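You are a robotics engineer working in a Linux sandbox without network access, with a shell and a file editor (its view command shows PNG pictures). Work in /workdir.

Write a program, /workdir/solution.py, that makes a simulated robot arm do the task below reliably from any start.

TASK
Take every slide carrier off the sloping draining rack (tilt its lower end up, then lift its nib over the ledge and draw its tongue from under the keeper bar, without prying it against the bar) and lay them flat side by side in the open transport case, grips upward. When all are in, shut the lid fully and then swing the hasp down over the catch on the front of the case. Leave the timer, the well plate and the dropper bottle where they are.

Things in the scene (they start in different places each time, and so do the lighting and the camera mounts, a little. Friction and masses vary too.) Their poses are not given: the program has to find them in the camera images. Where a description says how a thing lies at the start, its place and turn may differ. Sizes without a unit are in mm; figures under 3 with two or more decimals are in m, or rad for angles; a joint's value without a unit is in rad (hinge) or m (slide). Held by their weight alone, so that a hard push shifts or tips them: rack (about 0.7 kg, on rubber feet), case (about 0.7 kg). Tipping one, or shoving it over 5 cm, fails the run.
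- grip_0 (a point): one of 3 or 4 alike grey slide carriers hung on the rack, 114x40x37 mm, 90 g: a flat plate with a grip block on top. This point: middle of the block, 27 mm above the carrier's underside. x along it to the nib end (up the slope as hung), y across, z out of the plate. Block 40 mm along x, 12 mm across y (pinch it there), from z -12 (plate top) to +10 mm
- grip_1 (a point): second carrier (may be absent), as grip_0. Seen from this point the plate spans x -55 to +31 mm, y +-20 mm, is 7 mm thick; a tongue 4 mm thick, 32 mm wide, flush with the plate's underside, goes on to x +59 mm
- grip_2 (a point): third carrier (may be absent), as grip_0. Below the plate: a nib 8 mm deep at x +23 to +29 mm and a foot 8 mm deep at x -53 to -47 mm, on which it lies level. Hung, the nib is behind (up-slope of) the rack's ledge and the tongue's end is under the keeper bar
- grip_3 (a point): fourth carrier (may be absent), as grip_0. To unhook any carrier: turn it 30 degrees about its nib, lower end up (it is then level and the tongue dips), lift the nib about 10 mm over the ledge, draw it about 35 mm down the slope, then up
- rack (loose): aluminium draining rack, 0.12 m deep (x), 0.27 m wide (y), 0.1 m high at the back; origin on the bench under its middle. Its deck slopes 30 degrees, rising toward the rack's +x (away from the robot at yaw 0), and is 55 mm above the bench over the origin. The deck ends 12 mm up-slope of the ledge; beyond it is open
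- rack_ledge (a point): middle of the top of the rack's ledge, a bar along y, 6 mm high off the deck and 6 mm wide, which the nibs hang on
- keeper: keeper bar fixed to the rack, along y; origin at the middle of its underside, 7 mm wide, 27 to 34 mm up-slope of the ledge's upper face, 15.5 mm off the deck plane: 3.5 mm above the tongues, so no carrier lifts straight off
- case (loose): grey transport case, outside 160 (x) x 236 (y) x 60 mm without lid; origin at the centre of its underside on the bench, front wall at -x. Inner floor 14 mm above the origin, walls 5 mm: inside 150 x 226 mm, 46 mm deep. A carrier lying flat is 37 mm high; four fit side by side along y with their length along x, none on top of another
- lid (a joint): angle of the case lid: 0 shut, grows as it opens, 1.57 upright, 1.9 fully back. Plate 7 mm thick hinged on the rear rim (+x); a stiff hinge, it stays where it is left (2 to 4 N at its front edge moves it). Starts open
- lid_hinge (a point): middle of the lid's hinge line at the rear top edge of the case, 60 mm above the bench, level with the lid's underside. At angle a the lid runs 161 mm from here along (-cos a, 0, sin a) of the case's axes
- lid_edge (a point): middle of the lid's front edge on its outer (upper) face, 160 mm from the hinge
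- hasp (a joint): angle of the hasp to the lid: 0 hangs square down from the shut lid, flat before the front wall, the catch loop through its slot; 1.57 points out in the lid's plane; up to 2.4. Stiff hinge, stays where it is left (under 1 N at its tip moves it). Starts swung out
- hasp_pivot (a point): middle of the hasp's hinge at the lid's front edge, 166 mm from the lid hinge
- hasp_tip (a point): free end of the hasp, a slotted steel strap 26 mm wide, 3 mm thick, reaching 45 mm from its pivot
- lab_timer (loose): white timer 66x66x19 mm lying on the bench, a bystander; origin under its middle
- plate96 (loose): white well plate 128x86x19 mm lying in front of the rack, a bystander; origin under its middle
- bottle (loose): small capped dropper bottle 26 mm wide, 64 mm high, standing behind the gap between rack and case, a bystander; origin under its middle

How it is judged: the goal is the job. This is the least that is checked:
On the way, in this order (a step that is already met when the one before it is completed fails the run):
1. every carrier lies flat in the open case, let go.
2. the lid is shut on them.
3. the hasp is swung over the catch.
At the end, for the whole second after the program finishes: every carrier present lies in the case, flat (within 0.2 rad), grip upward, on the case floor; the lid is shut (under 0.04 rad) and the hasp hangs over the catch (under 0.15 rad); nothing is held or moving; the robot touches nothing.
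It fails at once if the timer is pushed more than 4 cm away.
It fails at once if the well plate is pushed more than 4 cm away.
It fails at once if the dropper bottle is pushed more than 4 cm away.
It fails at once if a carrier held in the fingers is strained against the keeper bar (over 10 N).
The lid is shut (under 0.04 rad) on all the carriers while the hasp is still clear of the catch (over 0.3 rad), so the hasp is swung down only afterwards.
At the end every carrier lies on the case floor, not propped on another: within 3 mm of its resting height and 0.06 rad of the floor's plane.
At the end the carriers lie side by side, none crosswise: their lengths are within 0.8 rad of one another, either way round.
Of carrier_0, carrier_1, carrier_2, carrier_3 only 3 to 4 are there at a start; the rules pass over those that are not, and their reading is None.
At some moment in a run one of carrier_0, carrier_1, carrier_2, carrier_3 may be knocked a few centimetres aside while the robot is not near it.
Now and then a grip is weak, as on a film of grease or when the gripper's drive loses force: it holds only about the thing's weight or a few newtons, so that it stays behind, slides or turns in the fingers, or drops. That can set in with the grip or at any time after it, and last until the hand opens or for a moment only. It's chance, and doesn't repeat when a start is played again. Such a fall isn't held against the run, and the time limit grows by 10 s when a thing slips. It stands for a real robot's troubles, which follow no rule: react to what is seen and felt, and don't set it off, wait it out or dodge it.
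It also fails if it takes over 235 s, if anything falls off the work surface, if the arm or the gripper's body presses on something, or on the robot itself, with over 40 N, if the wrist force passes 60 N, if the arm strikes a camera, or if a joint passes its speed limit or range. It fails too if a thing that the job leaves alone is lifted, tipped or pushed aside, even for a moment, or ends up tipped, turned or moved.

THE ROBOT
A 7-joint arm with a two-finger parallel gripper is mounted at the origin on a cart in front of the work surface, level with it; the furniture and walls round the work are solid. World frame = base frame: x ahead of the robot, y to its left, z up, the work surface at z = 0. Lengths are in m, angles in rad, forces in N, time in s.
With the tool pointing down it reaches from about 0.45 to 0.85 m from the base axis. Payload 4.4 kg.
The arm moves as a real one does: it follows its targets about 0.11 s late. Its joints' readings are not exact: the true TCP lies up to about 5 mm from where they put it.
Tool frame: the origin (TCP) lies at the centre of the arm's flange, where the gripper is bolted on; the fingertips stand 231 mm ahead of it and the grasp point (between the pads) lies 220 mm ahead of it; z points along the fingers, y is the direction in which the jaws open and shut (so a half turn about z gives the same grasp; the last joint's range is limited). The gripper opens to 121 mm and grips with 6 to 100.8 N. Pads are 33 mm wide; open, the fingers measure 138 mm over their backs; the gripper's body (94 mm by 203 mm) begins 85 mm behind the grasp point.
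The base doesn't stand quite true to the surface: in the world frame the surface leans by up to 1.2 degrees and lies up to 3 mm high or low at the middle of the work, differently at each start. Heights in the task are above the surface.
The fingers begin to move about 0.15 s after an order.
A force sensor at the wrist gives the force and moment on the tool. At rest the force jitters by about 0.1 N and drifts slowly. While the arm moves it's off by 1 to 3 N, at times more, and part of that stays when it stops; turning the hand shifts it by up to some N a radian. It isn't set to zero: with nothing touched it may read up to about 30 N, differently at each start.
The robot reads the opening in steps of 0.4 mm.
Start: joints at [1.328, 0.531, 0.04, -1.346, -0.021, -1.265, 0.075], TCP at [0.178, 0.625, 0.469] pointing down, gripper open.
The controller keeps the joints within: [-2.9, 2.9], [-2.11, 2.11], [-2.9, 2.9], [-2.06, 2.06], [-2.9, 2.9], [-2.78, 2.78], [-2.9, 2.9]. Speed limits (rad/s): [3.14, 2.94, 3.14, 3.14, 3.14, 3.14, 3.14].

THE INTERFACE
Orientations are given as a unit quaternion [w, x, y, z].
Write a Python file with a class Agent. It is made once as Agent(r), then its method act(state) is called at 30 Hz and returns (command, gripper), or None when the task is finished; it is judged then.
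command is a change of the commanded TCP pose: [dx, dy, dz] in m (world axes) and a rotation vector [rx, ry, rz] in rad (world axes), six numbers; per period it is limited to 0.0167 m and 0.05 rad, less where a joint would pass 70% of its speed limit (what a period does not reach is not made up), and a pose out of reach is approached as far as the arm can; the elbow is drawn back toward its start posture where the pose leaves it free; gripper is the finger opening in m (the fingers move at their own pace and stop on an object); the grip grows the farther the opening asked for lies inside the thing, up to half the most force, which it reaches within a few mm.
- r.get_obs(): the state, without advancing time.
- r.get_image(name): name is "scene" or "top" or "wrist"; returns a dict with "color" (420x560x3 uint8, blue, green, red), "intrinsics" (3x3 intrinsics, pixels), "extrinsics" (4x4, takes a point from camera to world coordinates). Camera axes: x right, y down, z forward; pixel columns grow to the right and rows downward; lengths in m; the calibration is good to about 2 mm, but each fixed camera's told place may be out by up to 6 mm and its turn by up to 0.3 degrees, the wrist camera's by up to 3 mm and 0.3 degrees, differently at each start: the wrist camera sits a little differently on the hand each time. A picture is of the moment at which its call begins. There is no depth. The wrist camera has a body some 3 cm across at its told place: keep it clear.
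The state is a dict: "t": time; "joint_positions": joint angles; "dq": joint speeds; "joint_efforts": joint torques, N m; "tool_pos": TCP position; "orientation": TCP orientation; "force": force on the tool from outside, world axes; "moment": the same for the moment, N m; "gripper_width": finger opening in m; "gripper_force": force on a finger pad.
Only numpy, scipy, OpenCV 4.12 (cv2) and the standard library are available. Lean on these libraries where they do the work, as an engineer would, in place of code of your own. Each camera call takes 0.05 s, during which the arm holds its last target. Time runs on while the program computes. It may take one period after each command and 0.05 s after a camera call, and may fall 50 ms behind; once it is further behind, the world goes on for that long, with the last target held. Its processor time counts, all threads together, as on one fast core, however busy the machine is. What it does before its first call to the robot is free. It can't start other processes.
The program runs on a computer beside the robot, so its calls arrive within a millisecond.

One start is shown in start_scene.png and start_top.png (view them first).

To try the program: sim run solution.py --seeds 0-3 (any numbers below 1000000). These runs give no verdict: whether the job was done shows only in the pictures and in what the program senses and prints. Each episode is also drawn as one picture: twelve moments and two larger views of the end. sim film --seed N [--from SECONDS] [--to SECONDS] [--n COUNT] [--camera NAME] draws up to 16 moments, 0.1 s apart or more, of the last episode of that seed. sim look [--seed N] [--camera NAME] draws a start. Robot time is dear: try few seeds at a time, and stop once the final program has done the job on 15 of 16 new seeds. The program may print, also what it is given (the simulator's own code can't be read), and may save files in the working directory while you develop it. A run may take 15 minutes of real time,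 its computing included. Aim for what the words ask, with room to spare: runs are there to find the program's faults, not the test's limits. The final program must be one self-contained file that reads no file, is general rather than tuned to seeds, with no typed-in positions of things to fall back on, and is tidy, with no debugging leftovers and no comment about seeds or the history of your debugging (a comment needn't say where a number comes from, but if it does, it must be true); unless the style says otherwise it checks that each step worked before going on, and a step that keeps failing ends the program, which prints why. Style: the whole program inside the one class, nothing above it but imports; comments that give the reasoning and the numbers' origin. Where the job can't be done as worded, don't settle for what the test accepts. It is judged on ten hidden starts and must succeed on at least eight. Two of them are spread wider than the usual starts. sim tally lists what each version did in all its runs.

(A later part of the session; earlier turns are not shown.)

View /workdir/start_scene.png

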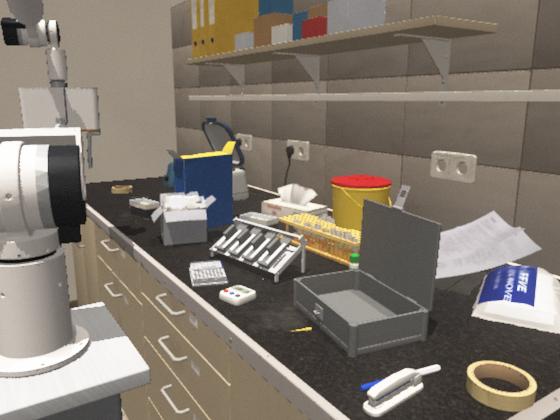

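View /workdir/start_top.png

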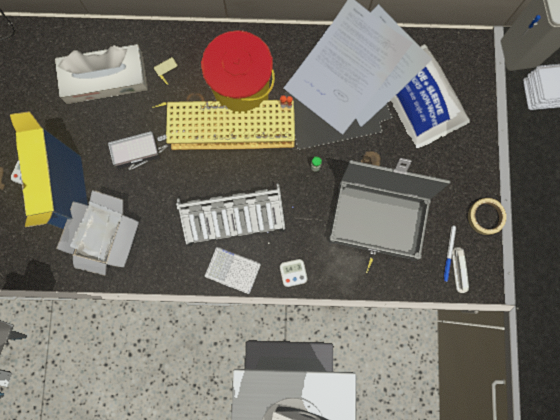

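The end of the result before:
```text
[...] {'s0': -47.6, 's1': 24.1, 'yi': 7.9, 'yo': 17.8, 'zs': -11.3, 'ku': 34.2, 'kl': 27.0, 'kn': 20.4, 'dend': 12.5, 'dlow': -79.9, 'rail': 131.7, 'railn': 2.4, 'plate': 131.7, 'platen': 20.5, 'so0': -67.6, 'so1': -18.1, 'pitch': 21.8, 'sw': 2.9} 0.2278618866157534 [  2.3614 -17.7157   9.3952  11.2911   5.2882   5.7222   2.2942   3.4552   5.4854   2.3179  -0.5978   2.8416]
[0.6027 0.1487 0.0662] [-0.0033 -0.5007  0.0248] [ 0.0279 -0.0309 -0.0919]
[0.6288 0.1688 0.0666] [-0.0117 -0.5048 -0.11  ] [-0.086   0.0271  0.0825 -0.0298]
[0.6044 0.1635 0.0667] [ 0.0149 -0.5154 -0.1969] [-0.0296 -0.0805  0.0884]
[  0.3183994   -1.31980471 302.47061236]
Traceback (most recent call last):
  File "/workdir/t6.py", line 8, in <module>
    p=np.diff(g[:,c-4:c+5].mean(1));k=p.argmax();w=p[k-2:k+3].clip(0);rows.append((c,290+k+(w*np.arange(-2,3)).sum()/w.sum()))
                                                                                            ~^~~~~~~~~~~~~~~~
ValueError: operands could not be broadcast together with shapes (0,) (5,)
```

```bash
cd /workdir; cat > solution.py <<'E'
import itertools
from types import SimpleNamespace

import cv2
import numpy as np
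from scipy.optimize import least_squares
from scipy.spatial.transform import Rotation, Slerp


class Agent:
    """Packs the slide carriers from the draining rack into the case, then shuts lid and hasp.

    Seeing: every thing is a set of known 3-D edges.  A grid of poses is scored by the contrast
    across those edges and the best are refined by least squares.  The top camera only says where
    to look; whatever is touched is measured with the wrist camera from close by, which cancels
    the error of the joint readings.

    Moving: the job is one generator that yields a command each period.  Poses are 4x4 matrices.
    The "hand" frame sits at the grasp point with z up the fingers and x toward the wrist camera,
    so an unturned hand points straight down and a positive pitch leans it away from the robot.
    Shapes are written in mm, everything else is in m, rad, N and s.
    """

    class Setback(Exception):
        """A step did not work; the scene is looked at afresh and the step is tried again."""

    MM = 1e-3
    RATE = 30
    SLOPE = np.pi / 6
    # Shoulder and wrist centres come from a fit of tool poses to joint readings.  In a trial the
    # arm followed slow moves down to 0.39 m between the two; stretched out it spans 0.92 m.
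    SHOULDER = np.array([0.0, 0.0, 0.287])
    WRIST = np.array([0.0, 0.0, 0.365])
    REACH = (0.43, 0.87)
    # Leaning further toward the robot at rack height lines the hand up with the forearm, where
    # the wrist joints would have to whirl.
    MAX_LEAN = 0.31
    CLEARANCE = 0.015
    # Four 40 mm carriers in 226 mm: 14 mm between them, 12 mm to the walls.  Filled from the far
    # side, so that none is carried over another.
    SLOTS = (-0.081, -0.027, 0.027, 0.081)
    CARRY_HEIGHT = 0.15  # grasp point; the carrier then passes over the 0.11 m high rack
    WIDE, READY, BLOCK = 0.121, 0.030, 0.012  # finger openings
    # How far a fit may stray from its first guess: x, y, z, roll, pitch, yaw.
    RESTING = (0.004, 0.004, 0.0004, 0.004, 0.004, 0.06)
    STANDING = (0.005, 0.005, 0.004, 0.01, 0.01, 0.03)
    ANYHOW = (0.006, 0.006, 0.008, 0.15, 0.15, 0.1)
    SURE = 0.7  # share of a model's visible edge points that must be found in the picture

    def __init__(self, r):
        self.r = r
        self.build_models()
        self.mount_fix = np.eye(4)
        self.opening = self.WIDE
        self.held = None  # pose of the carrier in the hand frame
        self.packed = []  # carriers last seen in the case
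        self.total = 3  # most carriers accounted for at once; there are at least three
        self.lost_at = None
        self.script = self.run()

    def act(self, state):
        self.state = state
        command = next(self.script, None)
        return None if command is None else (command, self.opening)

    # ------------------------------------------------------------------ the job

    def run(self):
        self.target = self.hand()
        try:
            yield from self.insist("finding the rack and the case", self.survey, 3)
            yield from self.insist("packing the carriers", self.pack, 8)
            yield from self.insist("shutting the lid", self.shut_lid, 3)
            yield from self.insist("closing the hasp", self.close_hasp, 3)
            print("Done: %d carriers packed, lid shut, hasp over the catch." % len(self.packed))
        except RuntimeError as reason:
            print("Stopped:", reason)

    def insist(self, name, step, tries):
        for self.attempt in range(tries):
            try:
                return (yield from step())
            except self.Setback as setback:
                reason = setback
                print("%.0f s, %s: %s" % (self.state["t"], name, reason))
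            yield from self.withdraw()
        raise RuntimeError("%s failed %d times, last because %s" % (name, tries, reason))

    def require(self, condition, complaint):
        if not condition:
            raise self.Setback(complaint)

    def survey(self):
        if self.attempt == 0:  # the arm is out of the top camera's way only now
            self.top = self.look("top")
        self.calibrate_camera()
        self.rack = self.spot(self.rack_edges, self.rack_outline, 0.008, 0.8, self.rack_boxes)
        self.case = self.spot(self.case_edges, self.case_outline, 0.012, 0.4, self.case_boxes)
        self.lid = self.hasp = None
        # From high in front and a little aside both the case and the top of its lid are in view.
        yield from self.move([self.case @ self.pose(-0.07, 0.05 - 0.04 * self.attempt, 0.33, pitch=-0.3)], 0.35)
        view = self.look()
        self.case = self.locate(view, self.case_edges, self.case, self.case_boxes, "case")
        self.measure_lid(view, np.arange(1.0, 1.95, 0.005))

    def pack(self):
        for _ in range(10):  # four carriers, and some to spare for tidying
            yield from self.look_in_case()
            carrier = self.in_the_way()
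            if carrier is None and len(self.packed) < 4:
                carrier = yield from self.next_carrier()
            if carrier is None:
                return
            others = [c for c in self.packed if c is not carrier]
            way_out = yield from self.pick(carrier)
            self.packed = others
            yield from self.stow(way_out)
        raise RuntimeError("the carriers do not stay where they are laid")

    # ------------------------------------------------------------------ choosing what to move

    def look_in_case(self):
        yield from self.travel(self.viewpoint(self.case @ self.pose(-0.01, 0, 0.04), 0.17))
        view = self.look()
        boxes = [b for c in self.packed for b in self.boxes(c.T, self.carrier_boxes)]
        self.case = self.locate(view, self.case_edges, self.case, self.case_boxes, "case", boxes)
        self.packed = self.lying_in_case(view)

    def lying_in_case(self, view):
        return self.find_carriers([view], self.case @ self.case_grid, "case")

    def footprint(self, T, margin=0.0):
        x, y = 0.057 + margin, 0.020 + margin
        corners = [(0.002 + a, b, -0.015) for a, b in ((x, y), (-x, y), (-x, -y), (x, -y))]
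        return self.apply(np.linalg.inv(self.case) @ T, corners)[:, :2].astype(np.float32)

    def overlap(self, A, B, margin):
        return cv2.intersectConvexConvex(self.footprint(A, margin), self.footprint(B))[0] > 0

    def free_slots(self, carriers):
        return [y for y in self.SLOTS
                if not any(self.overlap(self.case @ self.pose(-0.008, y, 0.041), c.T, 0.004) for c in carriers)]

    def in_the_way(self):
        """The carrier in the case that lies askew or takes up room that is still needed, if any."""
        def untidiness(c):
            T = np.linalg.inv(self.case) @ c.T
            return min(abs(T[1, 3] - y) for y in self.SLOTS) + 0.06 * abs(T[1, 0])

        askew = [c for c in self.packed if abs(c.T[:3, 0] @ self.case[:3, 1]) > 0.2
                 or any(self.overlap(c.T, d.T, -0.003) for d in self.packed if d is not c)]
        crowded = len(self.free_slots(self.packed)) < self.total - len(self.packed)
        movable = [c for c in (self.packed if crowded else askew)
                   if self.free_slots([d for d in self.packed if d is not c])]
        self.require(movable or not (crowded or askew), "there is no room to straighten the carriers in the case")
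        return max(movable, key=untidiness, default=None)

    def next_carrier(self):
        """The next carrier that is not yet flat in the case, or None when there is no more."""
        yield from self.travel(self.viewpoint(self.rack @ self.pose(-0.02, 0, 0.07), 0.16, -0.25))
        view = self.look()
        self.rack = self.locate(view, self.rack_edges, self.rack, self.rack_boxes, "rack")
        hung = self.find_carriers([view], self.rack @ self.ledge_grid, "rack")
        self.total = max(self.total, min(4, len(hung) + len(self.packed)))
        missing = self.total - len(hung) - len(self.packed)
        if missing or not hung:
            # A fallen carrier comes first, as it may lie where the next one is to go.  With none
            # known to be missing one look round the rack rules out a fourth that was knocked off.
            places = [self.rack @ self.pose(-0.06)]
            if missing:
                places += [self.case, self.pose(*(self.rack + self.case)[:3, 3] / 2),
                           self.rack @ self.pose(-0.17), self.case @ self.pose(-0.15)]
                places = ([] if self.lost_at is None else [self.lost_at]) + places
            for place in places:
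                strays = yield from self.search(place, hung + self.packed)
                if strays:
                    self.total = max(self.total, min(4, len(hung) + len(self.packed) + len(strays)))
                    return max(strays, key=lambda c: c.T[2, 3])
            self.require(hung or not missing, "a carrier is nowhere to be seen grip upward")
        return min(hung, key=lambda c: np.linalg.norm(c.T[:3, 3] - self.case[:3, 3]), default=None)

    def search(self, place, known):
        """Carriers at any height and tilt round a place; two views 0.1 m apart give the depth."""
        views = []
        for side in (0.05, -0.05):
            spot = self.pose(*place[:2, 3], 0.04, yaw=self.yaw(self.case)) @ self.pose(y=side)
            yield from self.travel(self.viewpoint(spot, 0.22))
            views.append(self.look())
        return self.find_carriers(views, spot @ self.pose(y=0.05) @ self.bench_grid, "loose", known)

    # ------------------------------------------------------------------ picking

    def pick(self, carrier):
        """Grips the carrier and lifts it clear; returns the hand's path, for putting it back."""
        grip, hooked = self.plan_grip(carrier.T), self.is_hooked(carrier.T)
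        self.opening = 0.08  # wide enough to see the whole carrier between the fingers
        yield from self.travel(carrier.T @ grip @ self.pose(-0.02, 0, 0.05))
        T = self.remeasure(carrier, self.look())
        self.opening = self.READY
        yield from self.move([T @ grip @ self.pose(z=0.03)], 0.08)
        yield from self.wait(1.0, lambda: self.state["gripper_width"] < self.READY + 0.003)
        yield from self.follow([T @ grip], 0.04, limit=6)
        yield from self.wait(0.2)
        self.require(self.distance(self.hand(), T @ grip) < 0.007, "the fingers met something above the grip")
        self.opening = 0.0
        self.lost_at = T
        yield from self.wait(0.7)
        self.require(abs(self.state["gripper_width"] - self.BLOCK) < 0.003, "the fingers did not close on the block")
        self.require(self.state["gripper_force"] > 20, "the grip feels weak")
        self.held = np.linalg.inv(self.hand()) @ T
        self.held = self.seen_in_hand(self.look())
        path = [self.target]
        if hooked:
            turn, free = ([C @ grip for C in part] for part in self.unhooking(T))
            strained = yield from self.follow(turn, 0.12, limit=6)
            yield from self.wait(0.25)
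            # Had it turned in the fingers, its tongue would still be close under the keeper bar.
            now = self.seen_in_hand(self.look())
            if strained or self.angle(now, self.held) > 0.15 or self.distance(now, self.held) > 0.004:
                yield from self.follow(path, 0.12, limit=4)
                raise self.Setback("the carrier did not tilt with the fingers")
            if (yield from self.follow(free, 0.025, limit=4.5)):
                yield from self.follow(turn[-1:], 0.025, limit=4.5)
                raise self.Setback("the carrier caught on the rack")
            path += turn + free
        up = self.target.copy()
        up[2, 3] = max(self.CARRY_HEIGHT, up[2, 3] + 0.04)
        self.require(not (yield from self.follow([up], 0.1, limit=7)), "the carrier caught on something")
        return path + [up]

    def is_hooked(self, T):
        """Whether the tongue's end is under the keeper bar, or nearly."""
        u, y, n = self.apply(np.linalg.inv(self.rack @ self.deck) @ T, (0.059, 0, -0.015))
        return 0.015 < u < 0.06 and abs(y) < 0.135 and -0.01 < n < 0.02

    def unhooking(self, T):
        """Carrier poses that tilt it level about its nib, and those that then take it out.

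        Level, the nib has to rise 2 mm to pass the ledge and the tongue may rise 12 mm before it
        meets the keeper bar; 8 mm is near the middle.  With the tilt's own 3 mm that puts the nib
        about 10 mm up.  The tongue is out after 23 mm of drawing.
        """
        nib = self.pose(0.029, 0, -0.027)
        slope = np.arcsin(np.clip(T[2, 0] - self.rack[:3, 2] @ T[:3, 0] + self.rack[:3, 2] @ T[:3, 0], -1, 1))
        slope = np.arcsin(np.clip(self.rack[:3, 2] @ T[:3, 0], -1, 1))
        turn = [self.pose(z=0.003 * s ** 0.5) @ T @ nib @ self.pose(pitch=slope * s) @ np.linalg.inv(nib)
                for s in np.linspace(0.1, 1, 10)]
        return turn, [turn[-1] @ self.pose(x, 0, z) for x, z in ((0, 0.005), (-0.012, 0.005), (-0.036, 0.001))]

    def plan_grip(self, T):
        """Hand pose on the carrier: as square to it as the arm's reach and the lid allow."""
        hooked, options = self.is_hooked(T), []
        for flip, tilt in itertools.product((0, np.pi), np.arange(-0.45, 0.46, 0.025)):
            # Over the centre of mass, with the fingertips' lowest corner 3 mm above the plate.
            height = -0.009 + 0.011 * np.cos(tilt) + 0.0165 * abs(np.sin(tilt))
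            grip = self.pose(-0.005, 0, height, yaw=flip) @ self.pose(pitch=tilt)
            H = T @ grip
            outward = np.r_[H[:2, 3] / np.linalg.norm(H[:2, 3]), 0]
            poses = [H, H @ self.pose(-0.02, 0, 0.05)] + ([self.unhooking(T)[0][-1] @ grip] if hooked else [])
            cost = abs(tilt) + 10 * max(0, -H[:3, 2] @ outward - self.MAX_LEAN) + self.trouble(poses)
            # The last joint cannot turn the camera right round to the robot's side.
            facing = H[:3, 0] @ outward
            options.append((cost + 0.1 * (1 - facing) + 10 * (facing < -0.7), grip))
        return min(options, key=lambda o: o[0])[1]

    def remeasure(self, carrier, view):
        """The carrier's pose from the close view.  What it rests on is larger and tells its depth."""
        T, views, sigma = carrier.T, [view], self.RESTING
        if carrier.on == "loose":
            views, sigma = carrier.views + [view], self.ANYHOW
        else:
            old = getattr(self, carrier.on)
            edges, own = (self.rack_edges, self.rack_boxes) if carrier.on == "rack" else (self.case_edges, self.case_boxes)
            new = self.fit([view], edges, old, (0.002, 0.002, 0.002, 0.003, 0.003, 0.005), (3, 2),
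                           self.boxes(T, self.carrier_boxes), own)
            T = new @ np.linalg.inv(old) @ T
        T = self.fit(views, self.carrier_edges, T, sigma, (5, 3, 2), self.furniture(), self.carrier_boxes)
        self.require(self.support([view], self.slide_edges, T, self.furniture(), self.carrier_boxes, 1.5) > self.SURE,
                     "the carrier is no longer where it was")
        return T

    def seen_in_hand(self, view):
        """Pose of the held carrier in the hand: the pads leave it free to slide and to pitch."""
        self.check_hold()
        T = view.hand @ self.held
        if self.support([view], self.carrier_edges, T, (), self.carrier_boxes, 1.5) < self.SURE:
            poses = T @ self.slip_grid
            edges = self.carrier_edges[self.carrier_edges[:, 0] > 0.012]
            T = poses[self.contrast(view, edges, poses, 0.0015).argmax()]
        T = self.fit([view], self.carrier_edges, T, (0.001, 0.001, 0.0004, 0.003, 0.01, 0.02), (3, 2), (), self.carrier_boxes)
        return np.linalg.inv(view.hand) @ T

    def check_hold(self):
        if self.held is not None and self.state["gripper_width"] < self.BLOCK - 0.004:
            self.held, self.lost_at = None, self.hand()
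            raise self.Setback("the carrier slipped out of the fingers")

    # ------------------------------------------------------------------ laying down

    def stow(self, way_out):
        for _ in range(3):
            slots = self.free_slots(self.packed)
            if not slots:
                break
            # Stay over the slot while making sure that none has been knocked into it meanwhile.
            yield from self.travel(self.above(self.plan_laying(slots[0])[0]), 0.2)
            view = self.look()
            self.held = self.seen_in_hand(view)
            view.boxes += self.boxes(view.hand @ self.held, self.carrier_boxes)
            if all(self.support([view], self.slide_edges, c.T, self.furniture(), self.carrier_boxes, 3) > 0.6
                   for c in self.packed):
                if (yield from self.lay(self.plan_laying(slots[0]))):
                    return
            yield from self.look_in_case()
        # No room: it goes back the way it came, which frees the hand to tidy the case.
        yield from self.travel(way_out[-1], 0.2)
        yield from self.follow(way_out[-2::-1], 0.05, limit=5)
        raise self.Setback("no slot was free, so the carrier was put back")

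    def above(self, H):
        H = H.copy()
        H[2, 3] = self.case[2, 3] + 0.125  # a tilted carrier's low end stays over the 60 mm rim
        return H

    def plan_laying(self, y):
        """Hand poses from the touch of the carrier's low end to its lying flat in the slot.

        The hand could not stand square to the carrier at the rack, and here the lid keeps it from
        leaning the other way.  So one end lands first and the block then pivots between the pads.
        """
        backward = self.held[0, 0] < 0
        # 6 mm ahead of the middle, which keeps the wrist camera that much further from the lid.
        flat = self.case @ self.pose(-0.006, y, 0.041, yaw=np.pi * backward) @ self.pose(-0.002)
        grasp = np.linalg.inv(self.held)[:3, 3]
        options = []
        for lean in np.arange(-0.3, 0.31, 0.025):
            H = self.case @ self.pose(pitch=lean)
            slant = -np.arcsin(flat[:3, 2] @ (H @ self.held)[:3, 0])
            end = self.pose(0.029 if slant > 0 else -0.053, 0, -0.027)  # nib or foot
            path = np.tile(H, (6, 1, 1))
            for P, s in zip(path, np.linspace(1, 0, 6)):
                P[:3, 3] = self.apply(flat @ end @ self.pose(pitch=slant * s) @ np.linalg.inv(end), grasp)
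            options.append((abs(slant) + 0.5 * abs(lean) + self.trouble([self.above(path[0]), path[0], path[-1]]), path))
        return list(min(options, key=lambda o: o[0])[1])

    def lay(self, path):
        """Returns False, still holding the carrier, if something is in its way."""
        start = self.above(path[0])
        blocked = yield from self.follow([start, self.pose(z=0.007) @ path[0]], 0.06, limit=5)
        if blocked:
            yield from self.follow([start], 0.08)
            return False
        yield from self.wait(0.3)
        touched = yield from self.follow([self.pose(z=-0.003) @ path[0]], 0.012, limit=2.5)
        floor = self.pose(z=self.target[2, 3] - path[0][2, 3] if touched else -0.002)
        self.held = None
        self.lost_at = self.case
        self.opening = self.state["gripper_width"] - 0.0006
        yield from self.wait(0.35)
        yield from self.follow([floor @ H for H in path], 0.025, limit=15)
        yield from self.wait(0.2)
        yield from self.withdraw()
        return True

    # ------------------------------------------------------------------ lid and hasp

    def shut_lid(self):
        """Pushes the lid's back with both fingertips, one each side of the hasp."""
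        if self.attempt:
            yield from self.travel(self.case @ self.pose(-0.07, 0.05, 0.33, pitch=-0.3))
            self.measure_lid(self.look(), np.arange(0, 1.95, 0.005))
        angles = np.linspace(self.lid + 0.13, 0.06, 24)
        leans = np.arange(-0.2, 0.21, 0.05)
        lean = min(leans, key=lambda a: abs(a) + self.strain([self.on_lid(b, a) for b in angles[[0, -1]]]))
        path = [self.on_lid(a, lean) for a in angles]
        self.opening = 0.08
        over = path[0].copy()
        over[2, 3] = self.case[2, 3] + 0.11 + 0.2 * np.sin(min(self.lid, np.pi / 2))  # above the hasp's tip
        yield from self.travel(over)
        self.require(not (yield from self.follow(path[:1], 0.1, limit=6)), "the fingers met something behind the lid")
        self.require(not (yield from self.follow(path, 0.07, limit=18)), "the lid is blocked")
        yield from self.wait(0.3)
        yield from self.follow([self.on_lid(-0.04, lean)], 0.01, limit=8)
        gap = self.hand()[2, 3] - self.on_lid(0, lean)[2, 3]
        yield from self.follow([self.pose(z=0.05) @ self.target], 0.1)
        self.lid = 0.0
        # 3.5 mm under the fingers is 0.027 rad.
        self.require(gap < 0.0035, "the lid stands %.0f mm open" % (gap / self.MM))
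        yield from self.look_at_hasp()

    def on_lid(self, angle, lean):
        """Hand pose with the fingertips on the lid's outer face.

        Upright, 4 N at the lid's edge could tip the case forward.  The fingertips therefore slide
        toward the hinge while the lid is steep, so that their friction holds the case down.
        """
        lid = self.case @ self.pose(0.08, 0, 0.06, pitch=angle)
        H = self.case @ self.pose(pitch=lean)
        tips = np.array([(-0.0165, 0, -0.011), (0.0165, 0, -0.011)]) @ H[:3, :3].T @ lid[:3, :3]
        radius = np.interp(angle, (0.9, 1.75), (0.130, 0.151))
        H[:3, 3] = self.apply(lid, (-radius - tips[0, 0], 0, 0.007 - tips[:, 2].min()))
        return H

    def look_at_hasp(self):
        self.opening = self.WIDE
        yield from self.travel(self.viewpoint(self.case @ self.pose(-0.035, 0, 0.06), 0.17, -0.25))
        view = self.look()
        self.case = self.locate(view, self.shut_edges, self.case, (), "shut lid", sigma=self.RESTING)
        self.measure_hasp(view, np.arange(-0.05, 2.41, 0.015))

    def close_hasp(self):
        """Sweeps the hasp down with the fingertips' edge, 38 mm out, between its slot and its end."""
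        if self.attempt:
            yield from self.look_at_hasp()
        pivot = self.case @ self.pose(-0.086, 0, 0.0635)
        last = -0.02 - 0.03 * self.attempt

        def pushing(angle, roll):
            # Leaning toward the robot, the tips reach the strap before the fingers reach the lid.
            H = pivot @ self.pose(roll=roll, pitch=-0.1)
            edge = self.apply(self.pose(pitch=angle), (-0.0015, 0, -0.038))
            # Rolled fingers are to be centred at the catch loop's height, some 10 mm above the tips.
            edge[1] = 0.01 * np.tan(roll)
            H[:3, 3] = self.apply(pivot, edge) - H[:3, :3] @ (0.0165, 0, -0.011)
            return H

        # Close to the base the hand must roll aside to keep the wrist in reach.
        roll = min(np.arange(-0.4, 0.41, 0.05), key=lambda a: abs(a) + self.trouble([pushing(0, a)], fingers=False))
        sweep = [pushing(a, roll) for a in np.linspace(np.pi / 2, 0.6, 8)]
        self.opening = 0.0
        yield from self.travel(self.pose(z=0.055) @ sweep[0])  # over the tip of a fully raised hasp
        yield from self.wait(1.0, lambda: self.state["gripper_width"] < 0.003)
        self.require(not (yield from self.follow(sweep, 0.05, limit=8)), "the hasp is blocked")
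        self.opening = 0.016  # lets the 12 mm catch loop pass between the fingers
        yield from self.wait(0.5)
        yield from self.follow([pushing(a, roll) for a in np.linspace(0.6, last, 6)], 0.015, limit=3.5)
        yield from self.wait(0.2)
        back = self.case @ self.pose(-0.012) @ np.linalg.inv(self.case) @ self.target
        yield from self.follow([back, self.pose(z=0.08) @ back], 0.08)
        yield from self.look_at_hasp()
        self.require(self.hasp < 0.1, "the hasp still stands out by %.2f rad" % self.hasp)

    # ------------------------------------------------------------------ moving

    def hand(self):
        tool = np.eye(4)
        tool[:3, :3] = Rotation.from_quat(self.state["orientation"], scalar_first=True).as_matrix()
        tool[:3, 3] = self.state["tool_pos"]
        return tool @ self.tool_to_hand

    def step(self, H):
        """The command that takes the commanded hand pose to H."""
        old, new = (T @ np.linalg.inv(self.tool_to_hand) for T in (self.target, H))
        self.target = H
        return np.r_[new[:3, 3] - old[:3, 3], Rotation.from_matrix(new[:3, :3] @ old[:3, :3].T).as_rotvec()]

    def wait(self, seconds, done=lambda: False):
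        for _ in range(round(seconds * self.RATE)):
            if done():
                return
            yield np.zeros(6)

    def follow(self, path, speed, limit=25):
        """Moves through the poses; stops and returns True if the force changes by over limit."""
        path = np.array([self.target] + list(path))
        turns = Rotation.from_matrix(path[:, :3, :3])
        points, wrists = path[:, :3, 3], path[:, :3, 3] + turns.apply(self.WRIST)
        length = np.max([np.linalg.norm(np.diff(points, axis=0), axis=1), np.linalg.norm(np.diff(wrists, axis=0), axis=1),
                         0.3 * (turns[1:] * turns[:-1].inv()).magnitude()], axis=0)
        # Under 0.48 m the elbow is at its stop and has to swing aside, which takes fast joints.
        span = np.linalg.norm(wrists - self.SHOULDER, axis=1)
        speeds = np.where(np.minimum(span[1:], span[:-1]) < 0.48, min(speed, 0.15), speed)
        knots = np.r_[0, np.cumsum(length / speeds + 1e-6)]
        pace = np.convolve(np.ones(int(knots[-1] * self.RATE) + 1), np.hanning(7 + int(30 * speed))[1:-1])
        times = np.minimum(np.cumsum(pace) / pace.sum(), 1) * knots[-1]
        poses = np.tile(np.eye(4), (len(times), 1, 1))
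        poses[:, :3, :3] = Slerp(knots, turns)(times).as_matrix()
        poses[:, :3, 3] = np.transpose([np.interp(times, knots, p) for p in points.T])
        rest = self.state["force"].copy()  # the sensor is not zeroed
        # The arm runs about three periods late: keep watching that long, and go back by as much.
        for i, H in enumerate(list(poses) + [poses[-1]] * 3):
            yield self.step(H)
            self.check_hold()
            if np.linalg.norm(self.state["force"] - rest) > limit:
                for j in (i - 2, i - 4):
                    yield self.step(poses[np.clip(j, 0, len(poses) - 1)])
                return True
        return False

    def move(self, path, speed):
        """A move through free space that ends at rest on its goal."""
        for _ in range(3):
            self.require(not (yield from self.follow(path, speed, 15)), "the hand ran into something")
            yield from self.wait(0.6, lambda: np.abs(self.state["dq"]).max() < 0.015)
            if self.distance(self.hand(), path[-1]) < 0.002 and self.angle(self.hand(), path[-1]) < 0.008:
                return
            # The controller drops what the joints' speed does not allow; start again from here.
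            self.target, path, speed = self.hand(), path[-1:], min(speed, 0.08)
        raise self.Setback("the arm cannot reach the pose")

    def travel(self, goal, speed=0.3):
        """Takes the shortest of a few routes that keeps clear of the lid and the rack."""
        start = self.target

        def corner(H, x, y, z):
            H = H.copy()
            H[:3, 3] = self.apply(self.case, (x, y, z))
            return H

        def penalty(route):
            poses = [a @ self.nudge(s * self.difference(a, b)) for a, b in zip([start] + route, route)
                     for s in np.linspace(0, 1, 2 + int(self.distance(a, b) / 0.02))]
            return self.trouble(poses) + sum(self.distance(a, b) for a, b in zip([start] + route, route))

        (x0, y0, z0), (x1, y1, z1) = self.apply(np.linalg.inv(self.case), [start[:3, 3], goal[:3, 3]])
        z = max(z0, z1)
        routes = [[], [corner(goal, x1, y0, z)], [corner(start, x0, y1, z)]]
        routes += [[corner(start, x0, y0, h), corner(goal, x1, y1, h)] for h in (z, max(z, 0.18), max(z, 0.34))]
        yield from self.move(min((route + [goal] for route in routes), key=penalty), speed)

    def withdraw(self):
        """Lets go and backs out along the fingers."""
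        self.held = None
        if self.opening < self.READY:
            self.opening = self.READY
            yield from self.wait(0.5)
        if self.target[2, 3] < 0.2:
            yield from self.follow([self.target @ self.pose(z=0.06)], 0.12)
        self.opening = self.WIDE

    def viewpoint(self, spot, distance, lean=0.0):
        """Hand pose that shows the spot in the clear part of the picture, above the fingers."""
        options = [(abs(a - lean) + 5 * d, spot @ self.pose(pitch=a) @ self.pose(-0.06, 0, distance + d))
                   for a in lean + np.array([0, -0.1, 0.1, 0.2]) for d in (0, 0.04, 0.08, 0.14)]
        return min(options, key=lambda o: o[0] + self.trouble([o[1]]))[1]

    def strain(self, poses):
        """Penalty for hand poses out of the arm's easy reach: 1 per cm."""
        span = np.array([np.linalg.norm(self.apply(H, self.WRIST) - self.SHOULDER) for H in poses])
        return 100 * max(0, self.REACH[0] - span.min(), span.max() - self.REACH[1])

    def trouble(self, poses, fingers=True):
        """The strain, plus 2 per cm by which the hand comes too near the lid, case or rack."""
        points = [self.apply(self.rack, self.rack_points), self.apply(self.case, self.rim_points)]
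        if self.lid is not None:
            lid, hasp = self.lid_frame(self.lid), self.hasp_frame(self.hasp)
            points += [self.apply(lid, self.lid_points), self.apply(hasp, self.hasp_points)]
        points = np.vstack(points)
        # Centre and half size: gripper body, the arm's wrist above it, camera, fingers, load.
        parts = [(0, 0, 145, 47, 102, 60), (0, 0, 300, 50, 50, 100), (76, 6, 199, 15, 15, 15)]
        parts += [(0, 0, 40, 10, 15, 45)] * fingers
        parts = np.array(parts) * self.MM
        room = np.inf
        for H in poses:
            local = (points - H[:3, 3]) @ H[:3, :3]
            outside = np.abs(local[:, None] - parts[:, :3]) - parts[:, 3:]
            room = min(room, (np.linalg.norm(np.maximum(outside, 0), axis=2) + np.minimum(outside.max(2), 0)).min())
        return self.strain(poses) + 200 * max(0, self.CLEARANCE - room)

    # ------------------------------------------------------------------ finding things

    def look(self, camera="wrist"):
        self.state = self.r.get_obs()
        image, hand = self.r.get_image(camera), self.hand()
        eye, boxes = image["extrinsics"], []
        if camera == "wrist":
            eye = hand @ self.mount_fix @ np.linalg.inv(hand) @ eye
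            # What the gripper hides, as outlined in wrist pictures: body, fingers, their slides.
            y = self.state["gripper_width"] / 2 / self.MM
            boxes = self.boxes(hand, [(-47, 19.5, -150, 150, 83, 160)] + [
                (-x, x, *sorted((s * (y - 1), s * (y + thick))), low, 83)
                for s in (1, -1) for x, thick, low in ((18, 10, -12), (17, 14, 30), (18, 55, 69))])
        colour = image["color"].astype(np.float32)
        return SimpleNamespace(colour=colour, grey=colour.mean(2), eye=eye[:3, 3], hand=hand, boxes=boxes,
                               P=image["intrinsics"] @ np.linalg.inv(eye)[:3])

    def calibrate_camera(self):
        """Finds where the wrist camera really sits from the outline of the blue finger pads."""
        view = self.look()
        view.grey, view.boxes = np.maximum(view.colour[..., 0] - view.colour[..., 2] + 40, 0), []
        X, Y, _ = np.eye(3)
        y = self.state["gripper_width"] / 2 / self.MM - 0.24
        # The blue part, measured in wrist pictures: 31 x 55 mm and 3 mm thick.
        edges = self.edges(2.5, [((-12, y, -10), (12, y, -10), Y), ((15.5, y + 3.05, 42), (15.5, y + 3.05, -7), -X),
                                 ((-15.5, y, 10), (-15.5, y, -8), X), ((0, y + 3.05, 45.4), (13, y + 3.05, 45.4), -Y)])
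        eye = self.pose(*self.apply(np.linalg.inv(view.hand), view.eye))
        edges[:, :3] -= eye[:3, 3]  # so that the fit turns about the camera
        seen = self.fit([view], edges, view.hand @ eye, [0.002] * 6, (8, 5, 3, 2))
        self.require(self.support([view], edges, seen) > self.SURE, "the finger pads are not to be seen")
        self.mount_fix = eye @ np.linalg.inv(seen) @ view.hand @ self.mount_fix

    def spot(self, edges, outline, gap, full, own):
        """Rough pose, from the top camera, of a thing that stands anywhere within the arm's reach."""
        options = []
        for T, score in self.peaks(self.reach_grid, self.contrast(self.top, outline, self.reach_grid, gap, full), 8, 0.03):
            T = self.fit([self.top], edges, T, (0.01, 0.01, 1e-4, 1e-4, 1e-4, 0.05), (4, 3, 2), (), own)
            options.append((score + self.support([self.top], edges, T, (), own), T))
        score, T = max(options, key=lambda o: o[0])
        self.require(score > 1.25, "the top camera does not show both the rack and the case")
        return T

    def locate(self, view, edges, T, own, name, boxes=(), sigma=STANDING):
        """Refines a pose that may be 2 cm out."""
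        poses = T @ self.near_grid
        shown = edges[self.visible(view, self.apply(T, edges[:, :3]), list(boxes) + self.boxes(T, own))]
        self.require(len(shown) > 0.2 * len(edges), "the %s is hidden" % name)
        options = [self.fit([view], edges, guess, sigma, (4, 3, 2, 2), boxes, own) for guess in
                   [T] + [p for p, _ in self.peaks(poses, self.contrast(view, shown, poses, 0.0025), 3, 0.004)]]
        scores = [self.support([view], edges, T, boxes, own) for T in options]
        self.require(max(scores) > 0.45, "the %s is not where it was expected" % name)
        return options[np.argmax(scores)]

    def lid_frame(self, angle):
        return self.case @ self.pose(0.08, 0, 0.06, pitch=angle)

    def hasp_frame(self, angle):
        return self.lid_frame(self.lid) @ self.pose(-0.166, 0, 0.0035, pitch=angle)

    def measure_lid(self, view, angles):
        score = self.contrast(view, self.lid_edges, self.lid_frame(angles), 0.002)
        self.require(score.max() > 0.3, "the lid's edge is not to be seen")
        self.lid = angles[score.argmax()]
        self.measure_hasp(view, np.arange(0.6, 2.41, 0.02))

    def measure_hasp(self, view, angles):
        score = self.contrast(view, self.hasp_edges, self.hasp_frame(angles), 0.0012, 0.6)
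        self.hasp = angles[score.argmax()]

    def furniture(self):
        """Boxes of the rack and the case that can hide a carrier."""
        return (self.boxes(self.rack, self.rack_boxes) + self.boxes(self.case, self.case_boxes)
                + self.boxes(self.lid_frame(self.lid), [(-161, 0, -118, 118, 0, 7)]))

    def find_carriers(self, views, poses, on, known=()):
        """Carriers among the poses, told by their two pale slides."""
        hiding, found = self.furniture(), []
        middle = self.pose(-0.012, 0, -0.0114)  # of the slides, which look the same either way round
        score = self.contrast(views[0], self.slide_outline, poses, 0.0045)
        for T, contrast in self.peaks(poses @ middle, score, 14 if on == "loose" else 9, 0.012):
            if contrast < 0.4 or any(self.distance(T, c.T @ middle) < 0.015 for c in known):
                continue
            sigma = self.ANYHOW if on == "loose" else self.RESTING
            if on == "loose":  # the views must agree on its distance and tilt
                ray = (views[0].eye - T[:3, 3]) / (views[0].eye[2] - T[2, 3])
                tries = (self.pose(*np.outer(ray, np.arange(-0.02, 0.075, 0.005)))[:, None] @ T @ self.tilt_grid).reshape(-1, 4, 4)
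                T = tries[sum(self.contrast(v, self.slide_edges[::2], tries @ np.linalg.inv(middle), 0.002)
                              for v in views).argmax()]
            options = []
            for flip in (0,) if on == "rack" else (0, np.pi):
                C = self.fit(views, self.carrier_edges, T @ self.pose(yaw=flip) @ np.linalg.inv(middle), sigma,
                             (4, 3, 2), hiding, self.carrier_boxes)
                slides, tongue = (self.support(views, e, C, hiding, self.carrier_boxes) for e in (self.slide_edges, self.tongue_edges))
                options.append(SimpleNamespace(T=C, on=on, views=views, slides=slides, score=slides + 0.5 * tongue))
            best = max(options, key=lambda c: c.score)
            if best.slides > self.SURE and all(self.distance(best.T @ middle, c.T @ middle) > 0.033 for c in known):
                found.append(best)
        # The facing slides of two neighbours look like one more carrier between them.  Of the sets
        # in which none overlap, the true one explains the most.
        sets = [s for n in range(5) for s in itertools.combinations(found, n)
                if all(self.distance(a.T @ middle, b.T @ middle) > 0.033 for a, b in itertools.combinations(s, 2))]
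        return list(max(sets, key=lambda s: sum(c.score for c in s)))

    # ------------------------------------------------------------------ fitting edges to pictures

    @staticmethod
    def project(view, points):
        h = points @ view.P[:, :3].T + view.P[:, 3]
        return h[:, :2] / h[:, 2:]

    def visible(self, view, points, boxes):
        pixels = self.project(view, points)
        ok = ((pixels > 3) & (pixels < np.array(view.grey.shape[::-1]) - 4)).all(1)
        for inverse, low, high in view.boxes + boxes:
            eye = self.apply(inverse, view.eye)
            rays = self.apply(inverse, points) - eye + 1e-12
            a, b = (low - eye) / rays, (high - eye) / rays
            enter, leave = np.minimum(a, b).max(1), np.maximum(a, b).min(1)
            ok &= ~((enter < leave) & (enter < 1) & (leave > 0))
        return ok

    @staticmethod
    def sample(image, u, v):
        return cv2.remap(image, u.astype(np.float32), v.astype(np.float32), cv2.INTER_LINEAR, borderMode=cv2.BORDER_REPLICATE)

    def contrast(self, view, edges, poses, gap, full=0.3):
        """Score up to 1 for each pose: the step in log brightness, which shade leaves unchanged,
        between points a gap either side of the edges.  A step of `full` earns full marks."""
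        level = np.log(view.grey + 10)
        points = np.vstack([edges[:, :3] + s * gap * edges[:, 6:9] for s in (1, -1)])
        points = np.c_[points, np.ones(len(points))].T.astype(np.float32)
        scores = []
        for chunk in np.array_split(poses, len(poses) // 2000 + 1):
            h = ((view.P @ chunk).astype(np.float32).reshape(-1, 4) @ points).reshape(len(chunk), 3, -1)
            bright, dark = np.split(self.sample(level, h[:, 0] / h[:, 2], h[:, 1] / h[:, 2]), 2, axis=1)
            rise = np.clip((bright - dark) / full, -1, 1)
            scores.append(np.where(edges[:, 9] > 0, rise, np.abs(rise)).mean(1))
        return np.concatenate(scores)

    @staticmethod
    def peaks(poses, score, count, apart):
        score, places, best = score.copy(), poses[:, :2, 3].copy(), []
        for _ in range(count):
            i = score.argmax()
            best.append((poses[i], score[i]))
            score[((places - places[i]) ** 2).sum(1) < apart ** 2] = -1
        return best

    def match(self, view, edges, T, reach, boxes):
        """For each edge point the nearest clear step in the picture, within reach pixels across it."""
        points = self.apply(T, edges[:, :3])
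        pixels = self.project(view, points)
        along, across = (self.project(view, points + self.MM * edges[:, i:i + 3] @ T[:3, :3].T) - pixels for i in (3, 6))
        along /= np.linalg.norm(along, axis=1, keepdims=True)
        normal = along[:, ::-1] * (-1, 1)
        normal *= np.sign((across * normal).sum(1, keepdims=True))
        offsets = np.arange(-reach - 1, reach + 1.01, 0.25)
        lines = pixels[:, None] + offsets[:, None] * normal[:, None]
        grey = sum(self.sample(view.grey, *np.moveaxis(lines + k * along[:, None], 2, 0)) for k in (-1, 0, 1)) / 3
        rise, mean = grey[:, 6:] - grey[:, :-6], (grey[:, 7:-1] + grey[:, 1:-7]) / 2
        rise = np.where(edges[:, 9:] > 0, rise, np.abs(rise))
        before, peak, after = rise[:, :-2], rise[:, 1:-1], rise[:, 2:]
        strength = np.where((peak >= before) & (peak > after), peak / (mean + 20), 0)
        offsets = offsets[4:-4] + np.clip((before - after) / np.minimum(before - 2 * peak + after, -1e-6), -1, 1) / 8
        best = np.arange(len(edges)), (np.minimum(strength, 0.3) * np.exp(-0.5 * (offsets / reach) ** 2)).argmax(1)
        seen = self.visible(view, points, boxes)
        hit = seen & (strength[best] > 0.06)  # weaker steps are noise or the bench's grain
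        return SimpleNamespace(seen=seen.sum(), points=edges[hit, :3], normal=normal[hit], offset=offsets[best][hit],
                               pixels=(pixels + offsets[best][:, None] * normal)[hit])

    def fit(self, views, edges, guess, sigma, reaches, boxes=(), own=()):
        """Least-squares pose; `boxes` hide edges, and so do the thing's `own` boxes."""
        x = np.zeros(6)
        for reach in reaches:
            T = guess @ self.nudge(x * sigma)
            matches = [self.match(v, edges, T, reach, list(boxes) + self.boxes(T, own)) for v in views]

            def residuals(x):
                T = guess @ self.nudge(x * sigma)
                return np.concatenate([((self.project(v, self.apply(T, m.points)) - m.pixels) * m.normal).sum(1)
                                       for v, m in zip(views, matches)] + [x * reach / 2])

            def loss(z):  # soft L1 for the edge points, as some are mismatched; plain for the guess
                rho = np.array([2 * (np.sqrt(1 + z) - 1), (1 + z) ** -0.5, -0.5 * (1 + z) ** -1.5])
                rho[:, -6:] = z[-6:], np.ones(6), np.zeros(6)
                return rho

            x = least_squares(residuals, x, loss=loss, f_scale=reach / 5, max_nfev=6).x
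        return guess @ self.nudge(x * sigma)

    def support(self, views, edges, T, boxes=(), own=(), tolerance=0.9):
        """Share of the visible edge points that the pictures show within tolerance pixels."""
        matches = [self.match(v, edges, T, max(2, tolerance), list(boxes) + self.boxes(T, own)) for v in views]
        hits = sum((np.abs(m.offset) < tolerance).sum() for m in matches)
        return hits / max(sum(m.seen for m in matches), 0.2 * len(edges))

    # ------------------------------------------------------------------ shapes

    def build_models(self):
        """Sizes are the task's; those it does not give were measured in wrist pictures."""
        X, Y, Z = np.eye(3)
        self.tool_to_hand = self.pose(z=0.22, roll=np.pi)

        # Carrier, from its grip point.  The slides were measured: 72 x 10 mm, 8 mm off the middle.
        inner, outer = ((-47, 8, -11.4), (23, 8, -11.4), Y), ((-47, 17.9, -11.4), (23, 17.9, -11.4), -Y)
        ends = [((-48, 9, -11.4), (-48, 17, -11.4), X), ((24, 9, -11.4), (24, 17, -11.4), -X)]
        self.slide_edges = self.edges(3, [inner, outer] + ends)
        self.slide_outline = np.vstack([self.edges(12, [inner]), self.edges(4, ends)])
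        self.tongue_edges = self.edges(3, [((33, 16, -15.3), (57, 16, -15.3), Y), ((59, 0, -15.3), (59, 15, -15.3), X),
                                           ((-55, 0, -12.4), (-55, 18, -12.4), X)], signed=False)
        self.carrier_edges = np.vstack([self.slide_edges, self.tongue_edges])
        self.carrier_boxes = [(-20, 20, -6.5, 6.5, -11, 10), (-54, 30, -19.5, 19.5, -19, -13), (30, 58, -15, 15, -19, -16.5)]

        # Rack, from the bench under the ledge's upper face; its edges are given in the deck's frame.
        # Measured: the deck's height there, its lower end and sides, and its dark slots.
        self.deck = self.pose(z=0.067, pitch=-self.SLOPE)
        outline = [((34, 0, 20), (34, 125, 20), -X), ((-80, 0, 0), (-80, 125, 0), X), ((-76, 132, 2.5), (5, 132, 2.5), -Y)]
        details = [((27, 0, 20), (27, 125, 20), X), ((12.4, 0, 0), (12.4, 120, 0), -X), ((24, 132, 20.5), (36, 132, 20.5), -Y)]
        slots = [((-65, y + 3 * s, 0), (-21, y + 3 * s, 0), s * Y) for y in range(22, 111, 22) for s in (1, -1)]
        self.rack_outline = self.edges(12, outline, self.deck)
        self.rack_edges = np.vstack([self.edges(6, outline + details, self.deck), self.edges(20, slots, self.deck)])
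        self.rack_boxes = [(16, 20, -132, 132, 95.5, 98)]  # the core of the keeper bar
        self.rack_points = self.grid(x=[-0.03, 0, 0.03], y=np.linspace(-0.135, 0.135, 15), z=[0.1])[:, :3, 3]
        self.rack_points = self.grid(x=[0.02], y=np.linspace(-0.135, 0.135, 15), z=[0.105])[:, :3, 3]

        # Case: rim and floor are lighter than the walls.  The round corner posts are left out.
        outline = [((-79.7, 0, 59.5), (-79.7, 102, 59.5), X), ((-64, 117.6, 59.5), (64, 117.6, 59.5), -Y),
                   ((75, 0, 14), (75, 100, 14), -X)]
        details = [((-75.3, 0, 59.5), (-75.3, 102, 59.5), -X), ((-64, 113.2, 59.5), (64, 113.2, 59.5), Y),
                   ((75, 0, 59.5), (75, 102, 59.5), X), ((-75, 0, 14), (-75, 100, 14), X), ((-62, 113, 14), (62, 113, 14), -Y)]
        self.case_outline, self.case_edges = self.edges(16, outline), self.edges(8, outline + details)
        self.case_boxes = [(-79, -76, -118, 118, 0, 58), (76, 79, -118, 118, 0, 58),
                           (-80, 80, 114, 117, 0, 58), (-80, 80, -117, -114, 0, 58)]
        self.rim_points = self.edges(15, [((x, 0, 60), (x, 118, 60), X) for x in (-78, 78)] + [((-78, 116, 60), (78, 116, 60), X)])[:, :3]
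        self.shut_edges = self.edges(8, [((-80.5, 20, 66), (-80.5, 110, 66), X), ((-72, 117.6, 66), (72, 117.6, 66), -Y),
                                         ((79.5, 0, 66), (79.5, 110, 66), -X)])

        # Lid from its hinge and hasp from its pivot, each at angle 0.  The hasp's slot was measured.
        self.lid_edges = self.edges(8, [((-161, 18, 0), (-161, 116, 0), Z), ((-161, 18, 7), (-161, 116, 7), -Z)])
        self.lid_points = self.grid(x=np.linspace(-0.161, 0, 7), y=np.linspace(-0.118, 0.118, 13), z=[0, 0.007])[:, :3, 3]
        self.hasp_edges = self.edges(3, [((0, 13, -6), (0, 13, -44), Y), ((0, 0, -45), (0, 12, -45), Z),
                                         ((0, 7, -21), (0, 7, -33), Y)], signed=False)
        self.hasp_points = self.grid(y=[-0.014, 0, 0.014], z=np.linspace(-0.045, 0, 4))[:, :3, 3]

        # Poses to search through.
        self.reach_grid = self.grid(x=np.arange(0.36, 0.8, 0.01), y=np.arange(-0.5, 0.5, 0.01), yaw=np.arange(-0.7, 0.71, 0.1))
        near = np.arange(-0.021, 0.0211, 0.003)
        self.near_grid = self.grid(x=near, y=near, yaw=[-0.025, 0, 0.025])
        self.ledge_grid = (self.deck @ self.grid(y=np.arange(-0.115, 0.115, 0.002), yaw=np.arange(-0.2, 0.21, 0.05))
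                           @ self.pose(-0.023, 0, 0.027))
        half_turn, by_slides = np.linspace(-np.pi / 2, np.pi / 2, 36, endpoint=False), self.pose(0.012)
        self.case_grid = self.grid(x=np.arange(-0.054, 0.055, 0.003), y=np.arange(-0.096, 0.097, 0.003), z=[0.041], yaw=half_turn) @ by_slides
        self.bench_grid = self.grid(x=np.arange(-0.12, 0.121, 0.004), y=np.arange(-0.18, 0.181, 0.004), z=[0.01], yaw=half_turn) @ by_slides
        tilts = np.arange(-0.75, 0.76, 0.15)
        self.tilt_grid = self.grid(x=[-0.004, 0, 0.004], y=[-0.002, 0, 0.002], roll=tilts, pitch=tilts)
        self.slip_grid = self.grid(x=np.arange(-0.014, 0.015, 0.001), z=np.arange(-0.014, 0.005, 0.002), pitch=np.arange(-0.6, 0.61, 0.05))

    def edges(self, spacing, rows, frame=np.eye(4), signed=True):
        """Points along edges (start, end, way to the lighter side) and their mirror images in y.

        Columns: position, direction, way to the lighter side, whether that side is certain.
        """
        out = []
        for start, end, side in rows:
            run = np.subtract(end, start)
            count = max(2, round(np.linalg.norm(run) / spacing))
            points = (start + np.outer((np.arange(count) + 0.5) / count, run)) * self.MM
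            rest = np.r_[frame[:3, :3] @ run / np.linalg.norm(run), frame[:3, :3] @ side, signed]
            out.append(np.c_[self.apply(frame, points), np.tile(rest, (count, 1))])
        half = np.vstack(out)
        return np.vstack([half, half * ([1, -1, 1] * 3 + [1])])

    def boxes(self, T, rows):
        """Boxes given as (x from, x to, y from, y to, z from, z to) in the frame T."""
        inverse = np.linalg.inv(T)
        return [(inverse, np.array(row[::2]) * self.MM, np.array(row[1::2]) * self.MM) for row in rows]

    # ------------------------------------------------------------------ poses

    @staticmethod
    def pose(x=0.0, y=0.0, z=0.0, roll=0.0, pitch=0.0, yaw=0.0):
        """One pose, or a stack of them if any argument is an array."""
        values = np.column_stack([v.ravel() for v in np.broadcast_arrays(x, y, z, roll, pitch, yaw)])
        T = np.tile(np.eye(4), (len(values), 1, 1))
        T[:, :3, :3] = Rotation.from_euler("xyz", values[:, 3:]).as_matrix()
        T[:, :3, 3] = values[:, :3]
        return T[0] if len(T) == 1 else T

    def grid(self, **axes):
        return self.pose(**dict(zip(axes, np.meshgrid(*axes.values()))))

    @staticmethod
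    def nudge(change):
        T = np.eye(4)
        T[:3, :3], T[:3, 3] = cv2.Rodrigues(change[3:])[0], change[:3]
        return T

    @staticmethod
    def difference(A, B):
        T = np.linalg.inv(A) @ B
        return np.r_[T[:3, 3], Rotation.from_matrix(T[:3, :3]).as_rotvec()]

    @staticmethod
    def apply(T, points):
        return np.asarray(points) @ T[:3, :3].T + T[:3, 3]

    @staticmethod
    def distance(A, B):
        return np.linalg.norm(A[:3, 3] - B[:3, 3])

    def angle(self, A, B):
        return np.linalg.norm(self.difference(A, B)[3:])

    @staticmethod
    def yaw(T):
        return np.arctan2(T[1, 0], T[0, 0])
E
cat > off.py <<'E'
import pickle,time,numpy as np,cv2,importlib
from solution import Agent
from scipy.spatial.transform import Rotation
np.set_printoptions(precision=4,suppress=True,linewidth=190)
class Fake:
    def get_obs(s): return s.x[2]
    def get_image(s,n): return s.x[1]
def mk():
    a=Agent(Fake());a.attempt=0;return a
def view(a,x): a.r.x=x;return a.look(x[0])
def pe(T): return np.r_[T[:3,3]*1e3,Rotation.from_matrix(T[:3,:3]).as_euler('xyz')].round(3)
def over(a,v,items,f=2):
    im=cv2.resize(v.colour.astype('u1'),None,fx=f,fy=f,interpolation=cv2.INTER_CUBIC)
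    for E,T,bx in items:
        P=a.apply(T,E[:,:3]);U=a.project(v,P)[a.visible(v,P,bx)]
        for u in U: cv2.circle(im,tuple(int(round(x)) for x in (u+.5)*f-.5),1,(0,0,255),-1)
    return im
E
cat > t7.py <<'E'
from off import *
a=mk();out=[]
for i in range(8):
    ims=pickle.load(open(f'd/sv{i}.pkl','rb'))[1];a.mount_fix=np.eye(4)
    a.top=view(a,ims[0]);a.r.x=ims[2];a.calibrate_camera()
    t=time.time()
    a.rack = a.spot(a.rack_edges, a.rack_outline, 0.008, 0.8, a.rack_boxes)
    a.case = a.spot(a.case_edges, a.case_outline, 0.012, 0.4, a.case_boxes)
    t1=time.time();r0=a.rack;v=view(a,ims[4])
    a.rack=a.locate(v,a.rack_edges,a.rack,a.rack_boxes,'rack');t2=time.time()
    try: a.case=a.locate(view(a,ims[9]),a.case_edges,a.case,a.case_boxes,'case');a.measure_lid(view(a,ims[8]),np.arange(1,1.95,.005))
    except Exception as e: print(e)
    t3=time.time();h=a.find_carriers([v],a.rack@a.ledge_grid,'rack');t4=time.time()
    print(i,pe(a.rack),pe(np.linalg.inv(r0)@a.rack)[:3],a.support([v],a.rack_edges,a.rack,(),a.rack_boxes),'case',pe(a.case),a.lid,a.hasp,np.diff([t,t1,t2,t3,t4]))
    for c in h: print('    ',pe(np.linalg.inv(a.rack@a.deck)@c.T),round(c.slides,2),round(c.score,2))
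    t=time.time();g=a.plan_grip(h[0].T);print('   grip',pe(g),time.time()-t)
    t=time.time();print('   incase',len(a.lying_in_case(view(a,ims[9]))),time.time()-t)
    t=time.time();L=a.find_carriers([view(a,ims[5]),view(a,ims[6])],a.pose(*a.rack[:2,3],.04)@a.bench_grid,'loose');print('   loose',time.time()-t)
    for c in L: print('    ',pe(np.linalg.inv(a.rack@a.deck)@c.T),round(c.slides,2),round(c.score,2))
E
OMP_NUM_THREADS=1 python3 t7.py
```

```text
0 [538.411 161.169   3.684   0.005   0.015  -0.156] [-8.472 -3.016  3.676] 0.6729857819905213 case [ 524.099 -137.846    1.162    0.016    0.009    0.085] 1.7299999999999844 2.0200000000000014 [0.2135 0.052  0.0542 0.0634]
     [-22.996  24.557  26.916  -0.     -0.001  -0.003] 1.0 1.41
     [-22.934 -24.978  26.896   0.     -0.001  -0.003] 0.98 1.39
     [-22.847  83.691  27.072   0.     -0.     -0.001] 0.95 1.38
   grip [-5.     0.     4.342  0.     0.15   0.   ] 0.06475353240966797
   incase 0 0.08234405517578125
   loose 0.8018712997436523
     [-22.135  24.471  27.007   0.018  -0.     -0.004] 0.95 1.36
     [-22.326  83.408  28.038   0.023   0.077   0.031] 0.82 1.04
1 [596.943 144.35   -1.977  -0.001   0.029   0.026] [-1.927 -9.982 -1.984] 0.788135593220339 case [ 543.458 -208.135    0.099    0.002    0.019   -0.031] 1.5999999999999872 1.4200000000000008 [0.2015 0.0496 0.0517 0.0534]
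     [-22.718 -30.693  26.915   0.     -0.001  -0.003] 0.95 1.43
     [-22.732  28.513  26.923   0.     -0.002  -0.001] 1.0 1.5
     [-22.748 -92.058  26.905   0.     -0.001  -0.003] 0.97 1.43
   grip [-5.     0.     4.705  0.     0.175  0.   ] 0.06318449974060059
   incase 0 0.09708738327026367
   loose 0.7944216728210449
     [-22.165  28.831  27.382  -0.008  -0.013  -0.   ] 0.97 1.43
2 [520.134 156.266   0.773   0.002   0.01   -0.094] [-8.605 -5.092  0.766] 0.48314606741573035 case [ 559.392 -205.819   -4.389    0.011    0.001   -0.161] 1.5749999999999877 1.8400000000000012 [0.2022 0.0475 0.0531 0.0596]
     [-22.674  30.118  27.048   0.      0.001  -0.006] 1.0 1.38
     [-22.916 -29.791  26.956   0.      0.     -0.001] 1.0 1.36
     [-22.938 -84.612  27.009   0.      0.     -0.003] 1.0 1.43
     [-22.424  85.038  26.96   -0.     -0.001  -0.003] 0.96 1.37
   grip [-5.     0.     5.059  0.     0.2    0.   ] 0.06319117546081543
   incase 0 0.16281962394714355
   loose 0.8080835342407227
     [-46.231  30.47   27.507  -0.022  -0.002   3.135] 0.83 1.23
3 [548.586 179.504  -1.729   0.002  -0.007   0.   ] [-2.405  3.3   -1.735] 0.6181818181818182 case [ 529.637 -199.61    -3.817    0.006   -0.01    -0.122] 1.659999999999986 1.3400000000000007 [0.2076 0.0493 0.0547 0.0703]
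     [-22.972 -29.831  26.818   0.     -0.002  -0.003] 1.0 1.46
     [-22.891  34.116  26.825  -0.     -0.002  -0.005] 1.0 1.44
     [-23.057 -91.198  26.862   0.001  -0.002  -0.003] 1.0 1.46
   grip [-5.     0.     5.404  0.     0.225  0.   ] 0.06332015991210938
   incase 0 0.1981062889099121
   loose 0.808220624923706
     [-22.058  33.99   27.712   0.016   0.054   0.005] 0.85 1.14
4 [626.87  167.453   0.497  -0.001   0.015  -0.113] [ 0.802 -3.477  0.491] 0.7857142857142857 case [ 512.905 -256.457    4.109   -0.002    0.018   -0.115] 1.5849999999999875 2.0200000000000014 [0.204  0.0489 0.054  0.0714]
     [-22.983 -85.843  26.974  -0.     -0.001   0.002] 1.0 1.47
     [-22.981 -29.334  26.886   0.     -0.001   0.001] 1.0 1.47
     [-22.97   27.668  26.893  -0.     -0.001  -0.001] 1.0 1.47
     [-22.921  83.174  26.886  -0.     -0.001  -0.   ] 1.0 1.44
   grip [-5.     0.     5.059  0.     0.2    0.   ] 0.06420373916625977
   incase 0 0.20403265953063965
   loose 0.8215305805206299
     [-22.2   -29.116  28.318   0.029   0.079  -0.008] 0.73 0.92
     [-22.565  83.65   27.007  -0.018  -0.006  -0.003] 0.99 1.37
     [-22.824 -85.405  27.754   0.014   0.046  -0.009] 0.9 1.16
5 [602.797 164.098   0.156   0.01    0.012  -0.191] [-3.129 -2.414  0.15 ] 0.8235294117647058 case [ 512.295 -228.495   -5.965    0.014    0.008   -0.165] 1.699999999999985 1.9000000000000012 [0.2061 0.0501 0.0545 0.0801]
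     [-22.823 -80.751  26.83    0.     -0.002  -0.002] 1.0 1.47
     [-22.785 -29.837  26.857   0.     -0.002  -0.002] 1.0 1.46
     [-22.878  88.457  26.872  -0.     -0.002  -0.001] 1.0 1.5
   grip [-5.     0.     5.059  0.     0.2    0.   ] 0.06525015830993652
   incase 0 0.20119976997375488
   loose 0.815739631652832
     [-22.494  88.548  27.994  -0.001   0.038   0.014] 0.91 1.25
     [-46.808 -55.8    26.219  -0.061   0.011   3.138] 0.85 1.11
6 [532.521 137.576   3.154   0.005   0.026   0.007] [-6.452 -0.311  3.146] 0.7317073170731707 case [ 591.669 -231.272   -0.255    0.005    0.008   -0.06 ] 1.4799999999999898 1.9800000000000013 [0.2    0.0505 0.0538 0.0771]
     [-22.59   32.232  26.935  -0.     -0.001   0.001] 1.0 1.44
     [-22.838  90.546  26.888  -0.     -0.003   0.002] 1.0 1.46
     [-22.787 -34.574  26.868   0.001  -0.002   0.001] 1.0 1.44
   grip [-5.     0.     5.059  0.     0.2    0.   ] 0.06408500671386719
   incase 0 0.11746597290039062
   loose 0.8152408599853516
     [-22.455  32.509  27.077  -0.007   0.039   0.006] 0.91 1.27
7 [538.502 133.387   2.402   0.002   0.007  -0.108] [-6.202 -4.351  2.396] 0.7307692307692307 case [ 458.225 -216.228   -3.332    0.008    0.008    0.116] 1.5799999999999876 1.9200000000000013 [0.2026 0.0504 0.0495 0.0801]
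     [-22.954  29.174  26.882   0.     -0.001  -0.006] 1.0 1.46
     [-22.795  87.857  27.007   0.     -0.     -0.007] 1.0 1.46
     [-22.886 -87.018  26.971  -0.     -0.     -0.007] 0.97 1.38
   grip [-5.     0.     5.059  0.     0.2    0.   ] 0.0634605884552002
   incase 0 0.20103073120117188
   loose 0.8142163753509521
     [-21.497  88.061  27.933   0.007  -0.005  -0.006] 0.94 1.31
     [-22.027  29.608  26.978   0.005  -0.003  -0.006] 0.94 1.32
```

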